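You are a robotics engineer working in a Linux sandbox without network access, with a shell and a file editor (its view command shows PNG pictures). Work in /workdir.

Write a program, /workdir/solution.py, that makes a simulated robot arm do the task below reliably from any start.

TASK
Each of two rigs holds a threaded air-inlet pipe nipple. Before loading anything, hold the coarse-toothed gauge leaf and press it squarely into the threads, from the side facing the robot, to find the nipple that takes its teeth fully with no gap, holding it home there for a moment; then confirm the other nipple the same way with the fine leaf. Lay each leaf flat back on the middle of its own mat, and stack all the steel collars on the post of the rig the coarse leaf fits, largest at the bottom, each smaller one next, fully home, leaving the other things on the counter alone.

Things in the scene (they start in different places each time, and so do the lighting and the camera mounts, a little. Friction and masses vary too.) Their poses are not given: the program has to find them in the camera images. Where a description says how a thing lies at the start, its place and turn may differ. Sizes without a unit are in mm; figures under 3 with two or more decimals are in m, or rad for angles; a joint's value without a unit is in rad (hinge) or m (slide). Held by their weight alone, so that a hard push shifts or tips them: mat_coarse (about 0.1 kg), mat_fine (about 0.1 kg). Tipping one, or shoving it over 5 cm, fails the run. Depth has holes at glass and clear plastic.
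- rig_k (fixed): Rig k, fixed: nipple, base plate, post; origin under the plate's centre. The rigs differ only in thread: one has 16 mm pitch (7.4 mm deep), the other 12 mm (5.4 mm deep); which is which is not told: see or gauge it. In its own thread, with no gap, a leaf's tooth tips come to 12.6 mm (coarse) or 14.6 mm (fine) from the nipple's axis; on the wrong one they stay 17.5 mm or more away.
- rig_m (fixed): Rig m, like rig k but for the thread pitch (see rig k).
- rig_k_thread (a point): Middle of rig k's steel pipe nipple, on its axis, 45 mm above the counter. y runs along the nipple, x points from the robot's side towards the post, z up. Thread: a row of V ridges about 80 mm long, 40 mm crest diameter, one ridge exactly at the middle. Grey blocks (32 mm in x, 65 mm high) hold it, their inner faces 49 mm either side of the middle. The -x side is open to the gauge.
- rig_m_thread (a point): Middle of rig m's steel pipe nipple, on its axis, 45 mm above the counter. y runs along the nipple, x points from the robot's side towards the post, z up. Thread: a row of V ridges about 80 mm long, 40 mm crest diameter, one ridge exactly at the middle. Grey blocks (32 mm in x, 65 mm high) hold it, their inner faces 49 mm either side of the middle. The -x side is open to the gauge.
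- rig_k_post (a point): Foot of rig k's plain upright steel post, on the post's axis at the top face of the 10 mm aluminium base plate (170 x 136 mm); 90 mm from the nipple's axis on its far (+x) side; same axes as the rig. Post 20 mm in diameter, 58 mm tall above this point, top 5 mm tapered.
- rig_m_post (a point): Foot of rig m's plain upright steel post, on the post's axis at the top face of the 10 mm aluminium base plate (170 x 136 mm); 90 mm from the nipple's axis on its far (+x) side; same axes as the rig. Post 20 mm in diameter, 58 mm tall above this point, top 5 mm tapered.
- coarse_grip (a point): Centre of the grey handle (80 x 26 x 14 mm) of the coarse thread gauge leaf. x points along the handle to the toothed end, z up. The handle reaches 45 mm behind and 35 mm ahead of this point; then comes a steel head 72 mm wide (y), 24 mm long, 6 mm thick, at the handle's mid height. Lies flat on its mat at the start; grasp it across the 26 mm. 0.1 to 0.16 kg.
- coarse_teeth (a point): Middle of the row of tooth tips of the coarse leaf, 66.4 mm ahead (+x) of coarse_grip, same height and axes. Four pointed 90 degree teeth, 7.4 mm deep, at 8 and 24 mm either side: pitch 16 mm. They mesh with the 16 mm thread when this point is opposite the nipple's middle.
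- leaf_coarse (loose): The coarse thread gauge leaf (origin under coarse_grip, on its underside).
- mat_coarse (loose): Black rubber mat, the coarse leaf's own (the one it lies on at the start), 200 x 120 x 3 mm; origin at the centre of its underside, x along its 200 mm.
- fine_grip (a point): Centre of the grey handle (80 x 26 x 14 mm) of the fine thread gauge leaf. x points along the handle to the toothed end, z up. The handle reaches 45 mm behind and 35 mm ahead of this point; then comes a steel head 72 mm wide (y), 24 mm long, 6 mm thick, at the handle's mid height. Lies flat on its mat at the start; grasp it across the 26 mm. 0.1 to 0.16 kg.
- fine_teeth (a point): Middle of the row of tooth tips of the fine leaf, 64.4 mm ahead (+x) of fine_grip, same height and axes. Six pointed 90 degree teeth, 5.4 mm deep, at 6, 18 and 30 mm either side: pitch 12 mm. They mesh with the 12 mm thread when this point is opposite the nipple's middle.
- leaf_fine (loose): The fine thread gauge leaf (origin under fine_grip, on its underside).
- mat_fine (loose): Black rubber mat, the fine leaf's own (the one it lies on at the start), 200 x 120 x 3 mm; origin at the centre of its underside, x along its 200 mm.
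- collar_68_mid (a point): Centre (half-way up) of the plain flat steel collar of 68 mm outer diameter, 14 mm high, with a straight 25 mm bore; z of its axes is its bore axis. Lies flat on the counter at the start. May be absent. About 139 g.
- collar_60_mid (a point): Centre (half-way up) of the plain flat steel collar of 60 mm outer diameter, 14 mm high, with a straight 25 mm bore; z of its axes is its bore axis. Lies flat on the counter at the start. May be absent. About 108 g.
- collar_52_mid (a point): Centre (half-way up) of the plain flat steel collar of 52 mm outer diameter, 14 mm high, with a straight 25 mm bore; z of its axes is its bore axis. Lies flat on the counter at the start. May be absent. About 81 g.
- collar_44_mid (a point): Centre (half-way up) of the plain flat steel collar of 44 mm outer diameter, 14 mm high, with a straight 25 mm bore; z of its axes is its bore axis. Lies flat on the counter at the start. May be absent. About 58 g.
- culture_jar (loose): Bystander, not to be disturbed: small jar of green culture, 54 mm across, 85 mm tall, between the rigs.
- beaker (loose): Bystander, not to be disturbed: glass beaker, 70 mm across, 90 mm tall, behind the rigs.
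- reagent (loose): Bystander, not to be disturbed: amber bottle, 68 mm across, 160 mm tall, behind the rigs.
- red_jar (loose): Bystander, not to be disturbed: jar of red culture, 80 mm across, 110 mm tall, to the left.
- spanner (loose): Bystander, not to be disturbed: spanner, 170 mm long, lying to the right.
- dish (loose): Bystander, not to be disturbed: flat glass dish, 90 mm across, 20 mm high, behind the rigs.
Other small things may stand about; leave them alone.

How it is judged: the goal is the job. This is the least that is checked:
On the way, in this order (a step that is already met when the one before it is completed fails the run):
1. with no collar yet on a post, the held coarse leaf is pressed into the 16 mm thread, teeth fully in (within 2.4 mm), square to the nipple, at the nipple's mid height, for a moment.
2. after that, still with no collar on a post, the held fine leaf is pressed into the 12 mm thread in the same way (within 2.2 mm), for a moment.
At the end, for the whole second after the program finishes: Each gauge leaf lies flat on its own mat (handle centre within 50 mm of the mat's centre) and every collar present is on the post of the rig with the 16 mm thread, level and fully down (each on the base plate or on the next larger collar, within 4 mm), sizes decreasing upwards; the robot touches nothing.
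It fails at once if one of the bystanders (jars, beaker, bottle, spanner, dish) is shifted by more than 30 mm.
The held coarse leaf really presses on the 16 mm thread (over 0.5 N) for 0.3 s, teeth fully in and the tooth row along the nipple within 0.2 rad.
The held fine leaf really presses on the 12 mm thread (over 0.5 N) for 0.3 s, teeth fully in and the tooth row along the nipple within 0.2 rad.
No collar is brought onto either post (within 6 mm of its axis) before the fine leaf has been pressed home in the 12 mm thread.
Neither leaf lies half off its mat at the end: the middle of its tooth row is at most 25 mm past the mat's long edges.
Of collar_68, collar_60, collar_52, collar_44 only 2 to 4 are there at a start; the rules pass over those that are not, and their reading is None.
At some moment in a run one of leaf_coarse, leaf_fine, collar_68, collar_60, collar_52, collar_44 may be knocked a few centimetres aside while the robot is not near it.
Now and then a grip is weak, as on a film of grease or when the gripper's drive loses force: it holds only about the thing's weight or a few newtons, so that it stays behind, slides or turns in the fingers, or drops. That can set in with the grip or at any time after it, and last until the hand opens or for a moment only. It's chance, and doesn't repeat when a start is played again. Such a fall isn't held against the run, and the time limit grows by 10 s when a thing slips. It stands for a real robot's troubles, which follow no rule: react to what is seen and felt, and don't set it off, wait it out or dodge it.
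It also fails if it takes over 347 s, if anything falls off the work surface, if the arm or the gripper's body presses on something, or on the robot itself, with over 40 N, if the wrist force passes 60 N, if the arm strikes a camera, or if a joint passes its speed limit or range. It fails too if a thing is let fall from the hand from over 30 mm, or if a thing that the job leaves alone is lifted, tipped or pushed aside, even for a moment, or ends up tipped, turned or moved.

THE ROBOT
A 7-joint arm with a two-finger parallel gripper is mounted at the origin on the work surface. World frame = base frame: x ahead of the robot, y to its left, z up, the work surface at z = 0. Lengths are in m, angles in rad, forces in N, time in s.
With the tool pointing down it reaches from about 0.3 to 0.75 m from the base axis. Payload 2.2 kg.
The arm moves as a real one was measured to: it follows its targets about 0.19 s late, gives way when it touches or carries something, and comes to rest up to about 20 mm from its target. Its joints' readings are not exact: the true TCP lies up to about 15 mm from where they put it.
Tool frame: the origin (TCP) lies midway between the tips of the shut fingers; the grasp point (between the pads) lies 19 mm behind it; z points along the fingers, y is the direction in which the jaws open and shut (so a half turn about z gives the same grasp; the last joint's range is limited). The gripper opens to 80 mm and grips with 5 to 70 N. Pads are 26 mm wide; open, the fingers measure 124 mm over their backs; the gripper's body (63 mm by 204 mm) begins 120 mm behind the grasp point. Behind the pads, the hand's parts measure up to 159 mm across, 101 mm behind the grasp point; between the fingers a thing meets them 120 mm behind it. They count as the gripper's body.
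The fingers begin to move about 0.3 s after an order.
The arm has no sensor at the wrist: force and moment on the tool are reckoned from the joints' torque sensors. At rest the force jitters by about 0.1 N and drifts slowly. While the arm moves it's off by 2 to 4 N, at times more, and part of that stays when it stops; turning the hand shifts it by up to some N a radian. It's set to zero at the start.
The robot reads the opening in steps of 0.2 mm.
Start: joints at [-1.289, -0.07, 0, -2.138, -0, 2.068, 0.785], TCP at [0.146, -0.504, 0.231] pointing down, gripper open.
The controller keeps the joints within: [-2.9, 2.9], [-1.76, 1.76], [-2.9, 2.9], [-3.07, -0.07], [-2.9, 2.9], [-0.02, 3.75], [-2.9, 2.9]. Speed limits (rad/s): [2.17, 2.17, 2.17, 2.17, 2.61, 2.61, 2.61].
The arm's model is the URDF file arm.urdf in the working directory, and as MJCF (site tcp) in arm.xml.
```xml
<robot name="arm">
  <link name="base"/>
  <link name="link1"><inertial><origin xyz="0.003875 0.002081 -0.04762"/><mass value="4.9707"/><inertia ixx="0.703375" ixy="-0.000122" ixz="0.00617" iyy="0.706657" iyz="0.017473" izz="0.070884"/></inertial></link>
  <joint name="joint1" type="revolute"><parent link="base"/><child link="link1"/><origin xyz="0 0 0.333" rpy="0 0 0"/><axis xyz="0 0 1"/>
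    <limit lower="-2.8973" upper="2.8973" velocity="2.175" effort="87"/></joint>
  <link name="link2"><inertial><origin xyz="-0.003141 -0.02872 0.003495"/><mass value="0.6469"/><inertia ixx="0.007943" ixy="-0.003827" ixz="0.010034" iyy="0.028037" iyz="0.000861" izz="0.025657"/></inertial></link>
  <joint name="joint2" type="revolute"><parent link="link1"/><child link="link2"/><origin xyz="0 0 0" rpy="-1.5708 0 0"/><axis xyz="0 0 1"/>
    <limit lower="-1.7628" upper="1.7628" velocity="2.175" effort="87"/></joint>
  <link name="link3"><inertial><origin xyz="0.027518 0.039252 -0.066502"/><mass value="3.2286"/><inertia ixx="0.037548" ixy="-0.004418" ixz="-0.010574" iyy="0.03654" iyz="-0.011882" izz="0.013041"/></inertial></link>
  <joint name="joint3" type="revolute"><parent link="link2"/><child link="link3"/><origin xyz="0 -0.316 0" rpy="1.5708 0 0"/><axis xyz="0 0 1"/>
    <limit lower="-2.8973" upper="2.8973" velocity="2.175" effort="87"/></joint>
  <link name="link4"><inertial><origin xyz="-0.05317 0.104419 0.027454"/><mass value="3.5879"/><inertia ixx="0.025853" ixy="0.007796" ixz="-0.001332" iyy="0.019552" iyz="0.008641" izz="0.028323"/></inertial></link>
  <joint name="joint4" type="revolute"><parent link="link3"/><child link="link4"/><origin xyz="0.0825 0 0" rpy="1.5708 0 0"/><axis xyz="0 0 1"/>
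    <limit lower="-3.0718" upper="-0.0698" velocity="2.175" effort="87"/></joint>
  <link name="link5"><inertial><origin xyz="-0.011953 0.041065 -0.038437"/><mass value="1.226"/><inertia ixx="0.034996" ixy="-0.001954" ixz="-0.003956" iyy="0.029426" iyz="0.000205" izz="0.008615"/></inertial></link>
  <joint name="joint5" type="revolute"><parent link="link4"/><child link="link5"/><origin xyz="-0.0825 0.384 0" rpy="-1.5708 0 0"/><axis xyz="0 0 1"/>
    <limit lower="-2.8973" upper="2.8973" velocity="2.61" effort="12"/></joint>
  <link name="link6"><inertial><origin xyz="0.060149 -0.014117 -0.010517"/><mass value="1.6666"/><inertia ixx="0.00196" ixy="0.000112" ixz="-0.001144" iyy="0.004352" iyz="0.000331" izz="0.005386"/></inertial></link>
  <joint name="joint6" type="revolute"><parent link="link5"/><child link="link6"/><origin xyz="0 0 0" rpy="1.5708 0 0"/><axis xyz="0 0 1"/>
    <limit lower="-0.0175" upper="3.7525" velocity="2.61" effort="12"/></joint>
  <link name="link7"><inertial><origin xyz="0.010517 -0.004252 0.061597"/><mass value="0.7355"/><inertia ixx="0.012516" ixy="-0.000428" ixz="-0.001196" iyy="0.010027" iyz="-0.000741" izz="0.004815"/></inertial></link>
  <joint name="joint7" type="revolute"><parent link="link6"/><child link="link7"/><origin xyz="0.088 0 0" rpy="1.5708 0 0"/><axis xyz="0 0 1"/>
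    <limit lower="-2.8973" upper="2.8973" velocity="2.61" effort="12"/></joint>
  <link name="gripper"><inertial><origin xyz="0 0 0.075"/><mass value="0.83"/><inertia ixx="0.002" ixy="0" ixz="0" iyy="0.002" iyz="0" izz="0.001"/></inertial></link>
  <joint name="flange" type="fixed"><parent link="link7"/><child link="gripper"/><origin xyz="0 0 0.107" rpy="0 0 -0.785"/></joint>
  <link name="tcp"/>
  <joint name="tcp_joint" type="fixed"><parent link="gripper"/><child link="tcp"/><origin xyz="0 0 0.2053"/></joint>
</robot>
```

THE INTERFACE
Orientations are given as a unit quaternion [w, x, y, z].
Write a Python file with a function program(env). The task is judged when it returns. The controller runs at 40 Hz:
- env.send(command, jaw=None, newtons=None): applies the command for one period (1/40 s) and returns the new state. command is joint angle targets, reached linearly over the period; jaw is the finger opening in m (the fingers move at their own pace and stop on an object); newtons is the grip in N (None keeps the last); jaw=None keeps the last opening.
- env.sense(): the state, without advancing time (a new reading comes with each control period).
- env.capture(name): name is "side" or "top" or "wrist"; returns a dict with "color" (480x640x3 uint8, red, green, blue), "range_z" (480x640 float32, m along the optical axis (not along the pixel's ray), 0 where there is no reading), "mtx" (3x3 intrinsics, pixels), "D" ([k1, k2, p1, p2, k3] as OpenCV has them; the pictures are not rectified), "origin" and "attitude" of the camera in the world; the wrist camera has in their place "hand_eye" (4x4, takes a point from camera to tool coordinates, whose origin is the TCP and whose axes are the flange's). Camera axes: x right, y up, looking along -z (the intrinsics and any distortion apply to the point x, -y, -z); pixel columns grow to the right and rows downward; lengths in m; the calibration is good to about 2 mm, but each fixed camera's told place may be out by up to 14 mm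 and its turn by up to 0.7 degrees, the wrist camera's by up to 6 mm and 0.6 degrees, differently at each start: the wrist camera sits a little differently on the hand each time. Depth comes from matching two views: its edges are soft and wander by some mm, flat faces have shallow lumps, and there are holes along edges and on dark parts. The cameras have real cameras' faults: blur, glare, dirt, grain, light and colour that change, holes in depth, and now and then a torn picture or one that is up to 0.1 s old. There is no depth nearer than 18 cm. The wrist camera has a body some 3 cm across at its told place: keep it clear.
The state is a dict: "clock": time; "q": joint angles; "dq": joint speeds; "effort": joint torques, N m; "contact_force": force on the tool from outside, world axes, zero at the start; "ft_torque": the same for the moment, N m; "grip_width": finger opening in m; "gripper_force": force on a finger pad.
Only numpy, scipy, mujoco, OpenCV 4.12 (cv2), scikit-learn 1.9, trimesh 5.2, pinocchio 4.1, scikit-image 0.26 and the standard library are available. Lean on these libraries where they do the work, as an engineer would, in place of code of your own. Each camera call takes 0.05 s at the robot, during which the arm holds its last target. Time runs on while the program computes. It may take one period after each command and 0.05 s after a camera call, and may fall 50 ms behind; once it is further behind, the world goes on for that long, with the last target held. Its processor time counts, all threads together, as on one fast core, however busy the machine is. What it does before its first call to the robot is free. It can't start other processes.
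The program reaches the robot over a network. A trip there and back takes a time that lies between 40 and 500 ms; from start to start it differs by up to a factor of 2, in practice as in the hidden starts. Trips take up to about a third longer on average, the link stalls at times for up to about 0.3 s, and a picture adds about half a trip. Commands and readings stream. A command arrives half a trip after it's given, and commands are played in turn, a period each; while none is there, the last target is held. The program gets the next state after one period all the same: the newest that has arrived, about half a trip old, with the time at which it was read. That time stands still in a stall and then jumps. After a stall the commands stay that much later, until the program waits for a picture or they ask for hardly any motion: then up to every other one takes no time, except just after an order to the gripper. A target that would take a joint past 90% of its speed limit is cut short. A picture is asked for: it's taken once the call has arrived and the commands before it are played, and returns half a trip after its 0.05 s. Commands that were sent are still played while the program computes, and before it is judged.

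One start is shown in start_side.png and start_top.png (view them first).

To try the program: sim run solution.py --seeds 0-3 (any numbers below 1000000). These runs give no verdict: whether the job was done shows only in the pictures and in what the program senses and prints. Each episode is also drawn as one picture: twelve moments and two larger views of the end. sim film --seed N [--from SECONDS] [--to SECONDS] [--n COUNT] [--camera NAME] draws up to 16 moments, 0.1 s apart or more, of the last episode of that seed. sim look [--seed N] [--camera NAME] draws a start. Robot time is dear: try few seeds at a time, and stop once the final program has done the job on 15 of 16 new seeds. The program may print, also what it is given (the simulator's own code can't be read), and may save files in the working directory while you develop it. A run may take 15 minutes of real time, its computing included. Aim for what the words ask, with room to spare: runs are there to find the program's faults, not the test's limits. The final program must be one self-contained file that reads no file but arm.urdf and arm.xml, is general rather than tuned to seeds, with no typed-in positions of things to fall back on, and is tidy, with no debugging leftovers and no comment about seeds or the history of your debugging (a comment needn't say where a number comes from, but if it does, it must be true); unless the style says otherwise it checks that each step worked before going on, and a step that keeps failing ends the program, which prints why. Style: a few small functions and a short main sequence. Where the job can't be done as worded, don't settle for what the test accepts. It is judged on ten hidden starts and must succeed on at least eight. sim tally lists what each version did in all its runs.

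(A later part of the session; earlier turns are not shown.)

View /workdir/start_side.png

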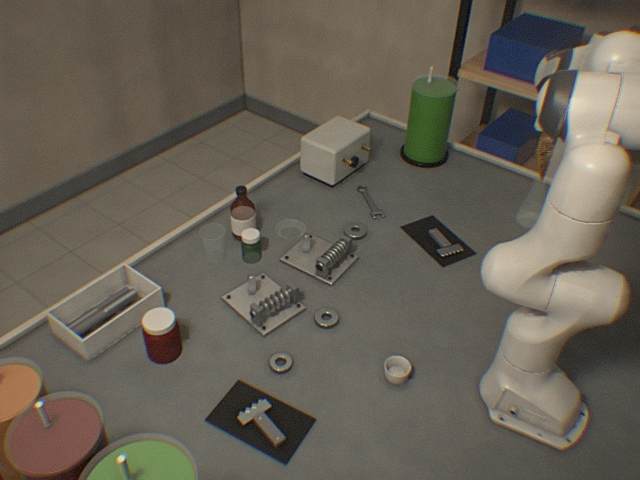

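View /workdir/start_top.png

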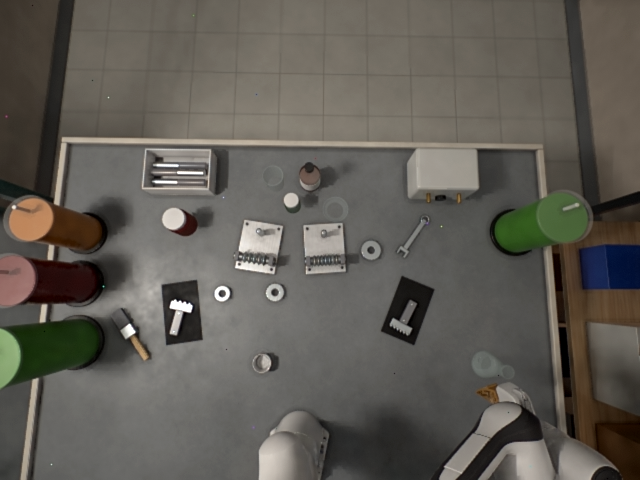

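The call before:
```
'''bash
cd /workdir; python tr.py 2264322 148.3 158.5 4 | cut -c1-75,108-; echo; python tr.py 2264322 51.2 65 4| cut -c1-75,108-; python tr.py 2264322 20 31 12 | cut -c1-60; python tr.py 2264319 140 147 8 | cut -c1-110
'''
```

52.81 [ 454.  -141.9   42.8] e [ 0.  -0.6  2.2] [ 0.9  1.1 -1.5] F [-1.8 -3   3.   2.  -5.  -2.   5.] 3.0
52.92 [ 454.  -141.9   42.8] e [ 0.9 -0.8  2.8] [ 1.1  0.7 -1.3] F [-1.9 -2   2.   2.  -5.  -4.   6.] 3.0
53.02 [ 454.  -141.9   42.8] e [ 0.9 -0.9  2.9] [ 1.   0.5 -1.1] F [-1.9 -2   2.   3.  -6.  -5.   6.] 3.0
53.12 [ 454.  -141.9   42.8] e [ 0.9 -0.9  2.8] [ 1.   0.6 -0.9] F [-1.5 -2   2.   3.  -6.  -7.   6.] 3.0
53.21 [ 454.  -141.9   42.8] e [ 0.7 -0.9  2.6] [ 0.6 -0.  -0.9] F [-1.8 -3   2.   4.  -6.  -9.   6.] 3.0
53.31 [ 454.  -141.9   42.8] e [-0.7 -0.8  1.6] [-0.5 -1.2 -1. ] F [-1.1 -2   2.   4.  -6. -10.   6.] 3.0
53.42 [ 454.  -141.9   42.8] e [-2.9 -0.4  0.1] [-1.3 -0.9 -1.1] F [-1.2 -2   2.   3.  -6. -10.   6.] 3.0
53.51 [ 454.  -141.9   42.8] e [-4.  -0.2 -0.7] [-1.6 -0.6 -1.2] F [-2.  -2   1.   2.  -7.  -9.   6.] 3.0
53.60 [ 454.  -141.9   42.8] e [-4.3 -0.1 -0.9] [-1.6 -0.4 -1.1] F [-2.8 -2   1.  -0.  -7.  -8.   6.] 3.0
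53.71 [ 454.  -141.9   42.8] e [-4.1 -0.2 -0.8] [-1.7 -0.6 -1. ] F [-2.  -2   1.  -2.  -7.  -7.   6.] 3.0
53.81 [ 454.  -141.9   42.8] e [-2.7 -0.5  0.2] [-2.1 -2.5 -0.9] F [ 0.  -2   1.  -4.  -7.  -5.   6.] 3.0
53.90 [ 454.  -141.9   42.8] e [-1.  -0.7  1.4] [-0.8 -1.2 -0.5] F [-2.  -2   1.  -5.  -7.  -5.   6.] 3.0
54.00 [ 454.  -141.9   42.8] e [ 0.7 -1.   2.6] [ 0.  -0.9 -0.2] F [-1.2 -3   1.  -5.  -7.  -6.   6.] 3.0
54.00 [ 454.  -141.9   42.8] e [ 0.7 -1.   2.6] [ 0.  -0.9 -0.2] F [-1.2 -3   0.  -5.  -8.  -7.   6.] 3.0
54.00 [ 454.  -141.9   42.8] e [ 0.7 -1.   2.6] [ 0.  -0.9 -0.2] F [-1.2 -3   0.  -5.  -8.  -8.   5.] 3.0
54.32 [ 454.  -141.9   42.8] e [ 1.7 -1.1  2.7] [ 0.9  0.5  0. ] F [-2.  -1   0.  -4.  -8.  -9.   5.] 3.0
54.42 [ 454.  -141.9   42.8] e [ 1.5 -1.   2.3] [ 1.1  1.2  0.1] F [-2.6 -1  -0.  -3.  -8. -11.   5.] 3.0
54.51 [ 454.  -141.9   42.8] e [ 1.4 -0.9  2. ] [ 1.3  1.8  0.2] F [-2.1 -1  -0.  -2.  -8. -12.   5.] 3.0
54.62 [ 454.  -141.9   42.8] e [ 1.1 -0.5  1.4] [ 1.7  2.8  0.4] F [-1.8 -2  -0.  -1.  -8. -14.   5.] 3.0
54.69 [ 454.  -141.9   42.8] e [ 1.1 -0.4  0.9] [ 0.9  1.4  0.4] F [-2.6 -1  -0.  -0.  -8. -15.   5.] 3.0
54.82 [ 454.  -141.9   42.8] e [-0.3  0.1 -0.5] [-0.5 -0.2  0.6] F [-0.9 -1  -0.   0.  -8. -16.   5.] 3.0
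54.84 [ 454.  -141.9   42.8] e [-0.7  0.2 -0.8] [-0.7 -0.2  0.7] F [-1.2 -0  -0.  -0.  -8. -15.   5.] 3.0
55.01 [ 454.  -141.9   42.8] e [-2.5  0.8 -2.1] [-1.3 -0.2  0.9] F [-2.3 -1  -0.  -1.  -8. -15.   5.] 3.0
55.10 [ 454.  -141.9   42.8] e [-2.7  1.  -2.4] [-1.5 -0.5  1. ] F [-2.2 -2  -0.  -2.  -8. -13.   5.] 3.0
55.22 [ 454.  -141.9   42.8] e [-2.8  1.  -2.5] [-1.8 -1.1  1. ] F [-1.8 -3  -0.  -3.  -8. -11.   5.] 3.0
55.32 [ 454.  -141.9   42.8] e [-2.8  1.  -2.5] [-1.8 -1.   1. ] F [-1.  -2  -0.  -5.  -8. -10.   5.] 3.0
55.42 [ 454.  -141.9   42.8] e [-2.7  1.  -2.4] [-1.8 -1.2  1. ] F [-1.1 -2   0.  -6.  -8.  -8.   4.] 3.0
55.51 [ 454.  -141.9   42.8] e [-1.8  0.9 -1.7] [-1.  -0.4  1.2] F [-1.4 -2   0.  -8.  -8.  -6.   4.] 3.0
55.62 [ 454.  -141.9   42.8] e [ 0.5  0.5 -0.1] [ 0.  -0.1  1.4] F [-0.5 -1   0.  -8.  -8.  -5.   4.] 3.0
55.72 [ 454.  -141.9   42.8] e [ 2.   0.2  1. ] [ 0.5 -0.6  1.5] F [-1.5 -2   0.  -8.  -8.  -6.   4.] 3.0
55.81 [ 454.  -141.9   42.8] e [ 2.7  0.1  1.5] [ 0.8 -0.5  1.6] F [-1.1 -2   0.  -7.  -8.  -6.   4.] 3.0
56.32 [ 454.8 -142.1   42.8] e [ 2.4  0.3  1.3] [ 1.7  1.5  1.7] F [-0.9 -2   0.  -6.  -8.  -7.   4.] 3.0
56.47 [ 458.9 -142.9   42.9] e [ 2.1  0.4  1.1] [ 1.8  2.   1.7] F [-1.  -1   1.  -5.  -8.  -8.   4.] 3.0
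56.54 [ 461.6 -143.5   42.9] e [ 2.   0.4  1.1] [ 1.9  2.   1.7] F [-1.3 -2   1.  -4.  -8. -10.   4.] 3.0
56.67 [ 461.6 -143.5   42.9] e [ 1.1  0.4 -0.1] [ 0.9  0.3  0.3] F [-2.6 -2   1.  -3.  -7. -11.   4.] 3.0
56.77 [ 461.6 -143.5   42.9] e [ 1.5  0.2 -2.6] [ 0.2  0.  -0.7] F [-2.8 -1   1.  -3.  -7. -10.   4.] 3.0
56.87 [ 461.6 -143.5   42.9] e [ 0.7  0.4 -4.7] [-0.   1.3 -0.9] F [-4.3 -2   1.  -2.  -7.  -9.   4.] 3.0
56.96 [ 461.6 -143.5   42.9] e [-0.8  0.8 -5.3] [-0.1  1.9 -1. ] F [-1.9 -2   1.  -2.  -7.  -7.   4.] 3.0
57.07 [ 461.6 -143.5   42.9] e [-0.5  0.7 -4.4] [-0.6  0.3 -1. ] F [-2.2 -1   1.  -2.  -6.  -5.   4.] 3.0
57.16 [ 461.6 -143.5   42.9] e [ 0.2  0.5 -3. ] [-1.3 -2.5 -1. ] F [-2.6 -0   2.  -3.  -6.  -3.   4.] 3.0
57.26 [ 461.6 -143.5   42.9] e [ 0.4  0.6 -1.6] [-1.  -3.  -0.8] F [-1.9 -2   2.  -3.  -6.  -2.   5.] 3.0
57.36 [ 461.6 -143.5   42.9] e [ 0.4  0.8 -0.4] [-0.5 -2.7 -0.6] F [-1.  -2   2.  -3.  -6.  -0.   5.] 3.0
57.47 [ 461.6 -143.5   42.9] e [ 0.3  1.   0.4] [ 0.4 -1.7 -0.4] F [-0.9 -2   2.  -4.  -6.   0.   5.] 3.0
57.57 [ 461.6 -143.5   42.9] e [ 1.  1.  1.] [ 1.4 -0.3 -0.2] F [-1.7 -1.3 2.  -4.  -5.   0.   5.] 3.0
57.67 [ 461.6 -143.5   42.9] e [ 2.1  0.8  1.8] [ 2.2  0.4  0.1] F [-0.8 -1   2.  -3.  -5.  -1.   5.] 3.0
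57.77 [ 461.6 -143.5   42.9] e [ 2.9  0.7  2.4] [ 2.4  0.3  0.2] F [-0.5 -1   3.  -2.  -5.  -2.   5.] 3.0
57.84 [ 461.6 -143.5   42.9] e [ 3.   0.7  2.5] [ 2.4  0.1  0.2] F [-0.4 -3   3.  -1.  -5.  -4.   6.] 3.0
57.97 [ 461.6 -143.5   42.9] e [ 2.7  0.8  2.2] [ 2.5  0.6  0.2] F [-0.9 -2   3.   1.  -4.  -5.   6.] 3.0
58.07 [ 461.6 -143.5   42.9] e [ 1.4  0.9  1.3] [ 1.5 -0.4 -0.1] F [-4.  -3   3.   2.  -4.  -7.   6.] 3.0
58.15 [ 461.6 -143.5   42.9] e [-0.4  1.2 -0. ] [ 0.8 -0.5 -0.4] F [-0.3 -1   3.   2.  -4.  -7.   6.] 3.0
58.26 [ 461.6 -143.5   42.9] e [-2.1  1.5 -1.2] [ 0.4  0.1 -0.6] F [-2.3 -1   4.   1.  -4.  -7.   6.] 3.0
58.37 [ 461.6 -143.5   42.9] e [-2.7  1.6 -1.7] [ 0.2  0.1 -0.7] F [-1.9 -1   4.  -0.  -3.  -6.   6.] 3.0
58.47 [ 461.6 -143.5   42.9] e [-2.7  1.7 -1.7] [ 0.2  0.1 -0.7] F [-1.7 -1   4.  -2.  -3.  -5.   7.] 3.0
58.55 [ 461.6 -143.5   42.9] e [-2.6  1.6 -1.6] [ 0.2 -0.1 -0.7] F [-1.4 -1   4.  -3.  -3.  -3.   7.] 3.0
58.67 [ 461.6 -143.5   42.9] e [-1.   1.1 -0.4] [ 0.4 -0.7 -0.7] F [-1.3 -4   4.  -4.  -3.  -2.   7.] 3.0
58.77 [ 461.6 -143.5   42.9] e [ 0.9  0.4  1.1] [ 1.5  0.3 -0.7] F [-2.6 -3   4.  -4.  -2.  -2.   7.] 3.0
58.87 [ 461.6 -143.5   42.9] e [ 2.3 -0.3  2.2] [ 1.8  0.  -0.7] F [-2.5 -3   4.  -4.  -2.  -3.   7.] 3.0
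58.95 [ 461.6 -143.5   42.9] e [ 2.8 -0.7  2.6] [ 1.8 -0.1 -0.8] F [-0.7 -2   4.  -2.  -2.  -5.   7.] 3.0
59.07 [ 461.6 -143.5   42.9] e [ 2.9 -0.8  2.6] [ 1.7 -0.1 -0.7] F [ 0.2 -3   4.  -1.  -2.  -7.   7.] 3.0
59.13 [ 461.6 -143.5   42.9] e [ 2.6 -0.7  2.4] [ 1.8  0.3 -0.7] F [-0.5 -3   4.   0.  -2.  -8.   7.] 3.0
59.27 [ 461.6 -143.5   42.9] e [ 0.5 -0.4  0.9] [ 0.5 -0.8 -1.1] F [-2.3 -2   4.   1.  -1. -10.   7.] 3.0
59.37 [ 461.6 -143.5   42.9] e [-1.6 -0.  -0.6] [-0.1 -0.5 -1.4] F [-2.6 -3   4.   1.  -1. -10.   7.] 3.0
59.47 [ 461.6 -143.5   42.9] e [-2.7  0.2 -1.4] [-0.4 -0.1 -1.6] F [-3.1 -2   4.   0.  -1.  -9.   6.] 3.0
59.57 [ 461.6 -143.5   42.9] e [-3.1  0.2 -1.7] [-0.6 -0.3 -1.7] F [-2.6 -1   4.  -1.  -1.  -8.   6.] 3.0
59.67 [ 461.6 -143.5   42.9] e [-3.1  0.2 -1.7] [-0.6 -0.3 -1.7] F [-2.8 -2   4.  -2.  -0.  -6.   6.] 3.0
59.77 [ 461.6 -143.5   42.9] e [-3.   0.2 -1.6] [-0.7 -0.6 -1.7] F [-2.7 -1   4.  -4.  -0.  -5.   6.] 3.0
59.84 [ 461.6 -143.5   42.9] e [-2.  -0.  -0.9] [-0.7 -1.2 -1.6] F [-2.9 -0   4.  -5.  -0.  -4.   6.] 3.0
59.97 [ 461.6 -143.5   42.9] e [ 0.4 -0.3  0.9] [ 0.9  0.1 -1.1] F [-0.5 -1   4.  -6.   0.  -4.   6.] 3.0
60.06 [ 461.6 -143.5   42.9] e [ 1.9 -0.6  2. ] [ 1.3 -0.2 -0.9] F [-0.3 -2   4.  -5.   0.  -5.   6.] 3.0
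60.15 [ 461.6 -143.5   42.9] e [ 2.7 -0.7  2.5] [ 1.6 -0.2 -0.8] F [-0.4 -2   4.  -4.   1.  -6.   6.] 3.0
60.27 [ 461.6 -143.5   42.9] e [ 2.9 -0.8  2.6] [ 1.7 -0.2 -0.7] F [-0.8 -2   4.  -3.   1.  -7.   5.] 3.0
60.37 [ 461.6 -143.5   42.9] e [ 2.8 -0.8  2.5] [ 1.7 -0.  -0.7] F [-1.8 -2   4.  -1.   1.  -9.   5.] 3.0
60.47 [ 461.6 -143.5   42.9] e [ 2.  -0.6  1.9] [ 1.5  0.2 -0.8] F [-2.8 -2   4.  -0.   1. -11.   5.] 3.0
60.57 [ 461.6 -143.5   42.9] e [ 0.  -0.4  0.5] [ 0.2 -1.  -1.2] F [-1.7 -2   4.   1.   2. -11.   5.] 3.0
60.67 [ 461.7 -143.5   42.9] e [-1.9  0.  -0.9] [-0.3 -0.5 -1.5] F [-1.8 -2   4.   0.   2. -11.   5.] 3.0
60.71 [ 462.2 -143.6   42.9] e [-2.4  0.1 -1.3] [-0.4 -0.4 -1.6] F [-1.3 -2   4.  -1.   2. -10.   5.] 3.0
60.85 [ 462.9 -143.7   42.9] e [-3.2  0.2 -1.9] [-0.7 -0.4 -1.7] F [-2.  -2   4.  -2.   2.  -9.   5.] 3.0
60.97 [ 463.8 -143.9   42.9] e [-3.1  0.2 -1.9] [-0.7 -0.4 -1.7] F [-2.1 -2   4.  -4.   2.  -8.   5.] 3.0
61.05 [ 464.9 -144.1   42.9] e [-2.6  0.1 -1.9] [-0.7 -0.4 -1.7] F [-2.3 -2   4.  -5.   3.  -6.   5.] 3.0
61.17 [ 466.2 -144.3   42.9] e [-1.9 -0.  -1.9] [-0.9 -0.3 -1.1] F [-1.8 -2   4.  -6.   3.  -5.   5.] 3.0
61.27 [ 467.5 -144.6   42.9] e [-0.9 -0.2 -1.8] [-1.2 -0.5 -0. ] F [-2.1 -2   4.  -7.   3.  -4.   5.] 3.0
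61.34 [ 469.  -144.8   42.9] e [ 0.3 -0.4 -1.5] [-1.5 -0.9  0.6] F [-2.  -2   4.  -7.   3.  -3.   4.] 3.0
61.46 [ 470.4 -145.1   42.9] e [ 1.8 -0.7 -1.1] [-2.  -1.6  1.7] F [-2.6 -2   4.  -7.   3.  -2.   4.] 3.0
61.57 [ 471.9 -145.3   42.9] e [ 3.2 -1.  -0.7] [-2.1 -1.8  2.6] F [-1.8 -2   4.  -6.   2.  -2.   4.] 3.0
61.67 [ 473.3 -145.6   42.9] e [ 4.5 -1.2 -0.4] [-2.1 -1.7  3.1] F [-2.1 -2   4.  -4.   2.  -1.   4.] 3.0
61.77 [ 474.7 -145.9   42.9] e [ 5.2 -1.4 -0.2] [-2.2 -1.5  3.4] F [-3.  -2   4.  -3.   1.  -1.   4.] 3.0
61.86 [ 475.9 -146.1   42.9] e [ 5.3 -1.4 -0.3] [-2.1 -0.6  3.6] F [-2.6 -4   4.  -0.   1.  -1.   4.] 3.0
61.96 [ 477.1 -146.3   42.9] e [ 4.1 -1.1 -0.9] [-1.3  1.7  3.6] F [-3.  -2   4.   2.  -0.  -2.   5.] 3.0
62.07 [ 478.  -146.5   42.9] e [ 2.  -0.4 -1.8] [-0.7  3.7  3.3] F [-3.5 -2   3.   4.  -1.  -2.   5.] 3.0
62.17 [ 478.7 -146.6   42.9] e [ 0.5 -0.1 -2.5] [-1.   3.4  2.8] F [-2.6 -23.  5. -2. -2.  5.] 3.0
62.27 [ 479.1 -146.7   42.9] e [-0.8  0.3 -2.9] [-0.9  3.6  2.4] F [-2.1 -03.  5. -2. -2.  6.] 3.0
62.35 [ 479.3 -146.7   42.9] e [-0.8  0.3 -2.6] [-1.5  1.9  2.2] F [-4.6 -23.  5. -3. -1.  6.] 3.0
62.46 [ 479.3 -146.7   42.9] e [-0.1  0.  -1.5] [-2.6 -1.5  2.4] F [-4.3 -33.  8. -3.  0.  6.] 1.0
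62.56 [ 479.3 -146.7   42.9] e [ 0.4 -0.1 -0.6] [-3.1 -3.2  2.7] F [-5.1 -24. 11. -4.  2.  7.] 1.0
62.64 [ 479.3 -146.7   42.9] e [ 0.6 -0.2  0.1] [-3.3 -4.5  2.6] F [-4.1 -34. 13. -4.  4.  7.] 1.0
62.76 [ 479.3 -146.7   42.9] e [ 0.7 -0.2  0.9] [-3.3 -6.   2. ] F [-1.  -34. 16. -4.  6.  7.] 1.0
62.87 [ 479.3 -146.7   42.9] e [ 0.4 -0.   1.6] [-2.5 -5.1  2.1] F [-4.1 -44. 18. -4.  8.  7.] 1.0
62.95 [ 479.3 -146.7   42.9] e [ 0.3  0.   2.2] [-2.  -4.8  1.9] F [-4.1 -35. 20. -4.  9.  7.] 1.0
63.07 [ 479.3 -146.7   42.9] e [ 0.3  0.1  2.5] [-0.4 -2.3  1.2] F [-4.2 -35. 23. -4. 10.  7.] 1.0
63.17 [ 479.3 -146.7   42.9] e [ 0.3  0.1  2.5] [ 0.8 -0.2  0.9] F [-4.6 -25. 25. -4. 10.  7.] 1.0
63.27 [ 479.3 -146.7   42.9] e [ 0.2  0.2  2.5] [ 1.2  0.6  0.9] F [-5.4 -25. 29. -4.  9.  7.] 1.0
63.37 [ 479.3 -146.7   42.9] e [ 0.2  0.2  2.5] [ 1.2  0.7  0.9] F [-5.9 -26. 32. -4.  8.  7.] 1.0
63.46 [ 479.3 -146.7   42.9] e [ 0.2  0.2  2.5] [ 1.2  0.7  0.9] F [-5.9 -26. 32. -3.  7.  6.] 1.0
63.57 [ 479.3 -146.7   42.9] e [ 0.2  0.2  2.5] [ 1.2  0.8  0.9] F [-6.  -26. 32. -3.  6.  6.] 1.0
63.67 [ 479.3 -146.7   42.9] e [ 0.1  0.2  2.4] [ 1.3  1.   0.9] F [-6.7 -26. 32. -3.  4.  6.] 1.0
63.76 [ 479.3 -146.7   42.9] e [ 0.1  0.2  2.4] [ 1.3  1.1  0.9] F [-6.7 -36. 32. -3.  3.  5.] 1.0
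63.87 [ 479.3 -146.7   42.9] e [ 0.1  0.2  2.3] [ 1.3  1.   0.9] F [-7.3 -26. 32. -2.  2.  5.] 1.0
63.96 [ 479.3 -146.7   42.9] e [ 0.1  0.2  2.2] [ 1.1  0.8  0.9] F [-6.6 -26. 33. -2.  0.  5.] 1.0
64.05 [ 479.3 -146.7   42.9] e [ 0.1  0.1  2.2] [ 0.8  0.2  0.8] F [-7.4 -36. 33. -2. -1.  4.] 1.0
64.17 [ 479.3 -146.7   42.9] e [ 0.   0.1  2.1] [ 0.4 -0.6  0.7] F [-8.  -36. 33. -2. -2.  4.] 1.0
64.27 [ 479.3 -146.7   42.9] e [ 0.  0.  2.] [ 0.1 -1.3  0.7] F [-8.4 -4.1 32. -2. -2.  4.] 1.0
64.37 [ 479.3 -146.7   42.9] e [ 0.   0.   1.9] [-0.2 -1.8  0.7] F [-7.9 -46. 32. -1. -3.  3.] 1.0
64.44 [ 479.3 -146.7   42.9] e [ 0.1  0.   1.9] [-0.4 -2.1  0.7] F [-8.4 -36. 31. -1. -3.  3.] -1.0
64.57 [ 479.3 -146.7   42.9] e [ 0.1  0.   1.7] [-0.6 -2.5  0.8] F [-8.7 -36. 31. -1. -3.  3.] -1.0
64.67 [ 479.3 -146.7   42.9] e [ 0.1  0.   1.5] [-0.7 -2.5  0.8] F [-7.8 -26. 31. -1. -3.  3.] -1.0
64.77 [ 479.3 -146.7   42.9] e [ 0.1 -0.   1.4] [-0.7 -2.6  0.8] F [-8.  -26. 31. -1. -3.  3.] -1.0
20.02 [ 325.3 -409.3  135. ] e [ 3.1 -0.9  0.7] [  1.   -4.1
20.32 [ 325.3 -409.3  135. ] e [ 3.5  3.2  3.3] [-3.2 -6.  -
20.93 [ 325.4 -407.6  135. ] e [ 3.4  3.2  3.2] [-3.  -5.9 -
21.23 [ 325.7 -402.6  135. ] e [ 0.8  1.6  4. ] [-5.2 -5.3 -
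21.54 [ 326.2 -394.5  135. ] e [-1.2  0.6  5.5] [-8.9 -4.4 -
21.84 [ 326.9 -383.6  135. ] e [-1.2  1.2  5.4] [-8.9 -4.1 -
22.13 [ 327.8 -370.   135. ] e [-1.4  1.6  5.5] [-9.4 -4.2 -
22.43 [ 328.8 -354.   135. ] e [-1.5  1.6  5.7] [-10.3  -4.8
22.74 [ 330.  -335.7  135. ] e [-1.3  0.9  5.9] [-11.6  -5.8
23.02 [ 331.3 -315.4  135. ] e [-1.3  2.5  5.8] [-11.9  -6.1
23.33 [ 332.7 -293.2  135. ] e [-1.7  2.9  5.3] [-10.9  -4.8
23.62 [ 334.2 -269.5  135. ] e [-1.9  5.8  5.4] [-10.1  -3.7
23.94 [ 335.9 -244.3  135. ] e [-2.4  4.   5.4] [-9.4 -2.8  
24.24 [ 337.5 -217.9  135. ] e [-1.3  5.1  5.4] [-8.4 -4.6  
24.53 [ 339.3 -190.5  135. ] e [-1.3  5.5  4.8] [-7.2 -5.5  
24.84 [ 341.1 -162.4  135. ] e [-1.   4.2  4.6] [  0.7 -10.4
25.14 [ 343.  -133.6  135. ] e [ 1.1  9.3  5.4] [ 18.5 -18.2
25.43 [ 344.8 -104.5  135. ] e [  2.5  12.9   2.6] [ 23.8 -1
25.72 [346.7 -75.2 135. ] e [  2.1  10.4   6.3] [ 15.3 -19.7
26.03 [348.6 -46.  135. ] e [ 1.1  8.9  4.5] [ 16.5 -16.4  1
26.34 [350.4 -17.  135. ] e [ 0.8  6.2  3.8] [ 10.  -13.7  1
26.64 [ 352.3   11.5  135. ] e [ 0.5  4.5  2.7] [ 3.2 -9.8 1
26.93 [ 354.1   39.4  135. ] e [ 0.   4.4  1.6] [-10.1  -3.2
27.24 [ 355.8   66.4  135. ] e [ 0.3  1.6 -0.2] [-18.5  -1.4
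27.45 [ 357.4   92.3  135. ] e [ 1.   8.7 -3. ] [-20.4  -0.5
27.82 [ 359.   116.9  135. ] e [ 2.4  8.1  4.8] [-9.8 -8.  3
28.12 [ 360.5  140.   135. ] e [ 3.4  8.9 -0.8] [-30.7 -11.1
28.43 [ 361.9  161.4  135. ] e [ 3.4  8.2 -3.5] [-20.9  -3.4
28.74 [ 363.1  180.9  135. ] e [  5.   12.8   6. ] [-1.9 -7.
29.02 [ 364.2  198.3  135. ] e [  5.1  11.    4.9] [ 1.2 -5.
29.33 [ 365.2  213.3  135. ] e [  4.9  10.    4. ] [ 0.8 -5.
29.62 [ 366.   225.9  135. ] e [  3.1  12.    3.9] [ 3.2 -4.
29.94 [ 366.6  235.6  135. ] e [ 2.7  9.9  4.3] [ 3.9 -5.4 1
30.23 [ 367.1  242.4  135. ] e [ 2.5  8.6  4.8] [ 4.2 -6.  1
30.54 [ 367.3  246.1  135. ] e [ 3.6  4.6  5.2] [ 3.8 -7.1  
30.84 [ 367.4  246.7  135. ] e [ 4.1  1.6  5.2] [ 2.4 -8.3  
140.02 [ 451.1  268.     8.3] e [ 0.1 -0.7  1. ] [-0.2 -1.  -0.5] F [ 4.8  5.1  1.3] 23.5 50 trim [ -2. -14.  
140.22 [ 451.1  268.    22.8] e [ 0.1 -0.7  1. ] [-0.2 -1.  -0.5] F [ 4.8  5.3  1.4] 23.5 50 trim [ -2. -14.  
140.42 [ 451.1  268.    33. ] e [ 1.5 -0.9  4.4] [-0.7 -4.7 -1.9] F [ 7.5  4.2 -4.2] 23.5 50 trim [ -2. -14.  
140.62 [ 451.1  268.    33. ] e [ 2.1 -2.8  6.8] [-4.9 -5.8 -5.1] F [ 5.1  3.6 -1.9] 23.5 50 trim [ -2. -14.  
140.82 [ 451.1  268.    33. ] e [ 1.1 -4.   0.6] [-8.6 -2.2 -4.7] F [ 6.1  4.2 -1.8] 23.5 50 trim [ -2. -14.  
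141.02 [ 451.1  268.    33. ] e [ 1.8 -3.6  1. ] [-8.  -3.4 -4.7] F [ 4.9  3.7 -1.2] 20.4 50 trim [ -2. -14.  
141.48 [ 451.1  268.    49. ] e [ 2.2 -3.4  1.2] [-7.6 -4.2 -4.7] F [ 6.2  3.  -0.5] 20.4 50 trim [ -1. -11.  
141.69 [ 451.1  268.   106.3] e [ 2.8 -2.7  1.1] [-5.1 -5.8 -5.6] F [ 5.2  3.8 -2.8] 20.4 50 trim [-1. -7.  1.
141.88 [ 451.1  268.   135. ] e [ 2.1 -2.6 16.7] [  3.8 -17.6  -9. ] F [ 3.8  4.  -4.2] 20.4 50 trim [-1. -5. 
142.09 [ 452.3  265.2  135. ] e [-3.4 -5.2  9.5] [-3.  -9.  -5.6] F [ 4.5  5.3 -1.4] 20.4 50 trim [-0. -3.  1.
142.29 [ 455.2  258.6  135. ] e [-3.  -5.1 -2.2] [-9.3  3.5  1.5] F [ 6.7  4.6  0.4] 20.4 50 trim [-0. -2.  0.
142.49 [ 459.6  248.8  135. ] e [ 1.5 -0.5  8.2] [ 3.8 -6.  -5. ] F [ 6.3  6.1 -0.8] 20.4 50 trim [-0. -1.  0.
142.69 [ 465.   236.3  135. ] e [  0.3   0.1  12.6] [ 7.1 -8.5 -8.9] F [ 5.5  5.4 -0.1] 20.4 50 trim [-0. -1. 
142.90 [ 471.4  221.9  135. ] e [-1.5  0.4 12. ] [ 7.  -7.  -4.2] F [ 4.2  5.5 -1.2] 20.4 50 trim [-0. -1.  0.
143.10 [ 478.2  206.3  135. ] e [-2.   0.6 11.6] [ 7.6 -6.  -5.7] F [ 4.5  4.  -1.6] 20.4 50 trim [-0. -0.  0.
143.29 [ 485.4  189.9  135. ] e [-1.2 -0.3 11.7] [  9.4  -5.9 -24.9] F [ 4.7  3.1  0. ] 20.4 50 trim [-0. -0. 
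143.49 [ 492.6  173.6  135. ] e [-0.8 -1.6 11.4] [  9.   -5.9 -28.5] F [ 6.3  2.9 -1.4] 20.4 50 trim [-0. -0. 
143.70 [ 499.5  157.9  135. ] e [-0.1 -3.2 10.6] [  5.7  -6.1 -19.8] F [ 6.8  4.1 -2.6] 20.4 50 trim [-0. -0. 
143.88 [ 505.8  143.5  135. ] e [ 1.3 -4.6 10.4] [  7.5  -6.8 -41. ] F [ 6.4  1.2 -0.6] 20.4 50 trim [-0. -0. 
144.08 [ 511.3  131.1  135. ] e [ 2.3 -4.4 10.4] [  8.4  -7.8 -40.6] F [ 6.5  1.9 -0.6] 20.4 50 trim [-0. -0. 
144.30 [ 515.6  121.2  135. ] e [ 2.9 -3.4 10.7] [  7.6  -9.1 -22.9] F [ 5.7  1.4 -0.9] 20.4 50 trim [-0. -0. 
144.48 [ 518.5  114.6  135. ] e [ 4.2 -4.2 10.5] [  6.8 -12.3 -34.6] F [ 5.8  2.2 -0.5] 20.4 50 trim [-0. -0. 
144.68 [ 519.7  111.9  135. ] e [ 3.9 -3.6  9. ] [  4.4 -10.8 -28.1] F [ 4.8  0.2 -2.4] 20.4 50 trim [-0. -0. 
144.89 [ 519.7  111.8  124.1] e [ 2.7 -3.2  6.2] [  2.2 -11.2 -18. ] F [ 5.   1.  -1.5] 20.4 50 trim [-1.  0. 
145.09 [ 519.7  111.8   95.9] e [ 3.  -2.6  5.5] [  0.9 -13.5  -6.1] F [ 4.2  0.7 -0.1] 20.4 50 trim [-3.  1. 
145.28 [ 519.7  111.8   68.9] e [ 3.9 -1.3  0.8] [-2.2 -2.2  0.6] F [ 5.  -0.6 -0.7] 20.4 50 trim [-4.  2. -1.
145.50 [ 519.7  111.8   60.6] e [ 7.2 -0.   4.2] [-2.8 -2.1  3. ] F [ 3.3 -1.2  0.1] 20.4 50 trim [-4.  3. -2.
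145.69 [ 519.7  111.8   60.6] e [ 7.7  0.1  0.5] [-3.2 -6.2  3.4] F [ 4.4 -0.3  1. ] 20.4 50 trim [-4.  3. -2.
145.90 [ 519.7  111.8   60.6] e [ 7.2  0.7  7.9] [-2.4 -6.7  3.9] F [ 5.5 -1.2  0.4] 20.4 50 trim [-4.  3. -2.
146.09 [ 519.7  111.8   60.6] e [ 6.   1.3  9.4] [-2.1 -6.8  4.6] F [ 5.2  0.7  0.7] 20.4 50 trim [-4.  3. -2.
146.29 [ 519.7  111.8   60.6] e [ 5.1  1.3  8.9] [-2.3 -5.3  4.7] F [ 5.  -0.1 -1.6] 20.4 50 trim [-4.  3. -2.
```

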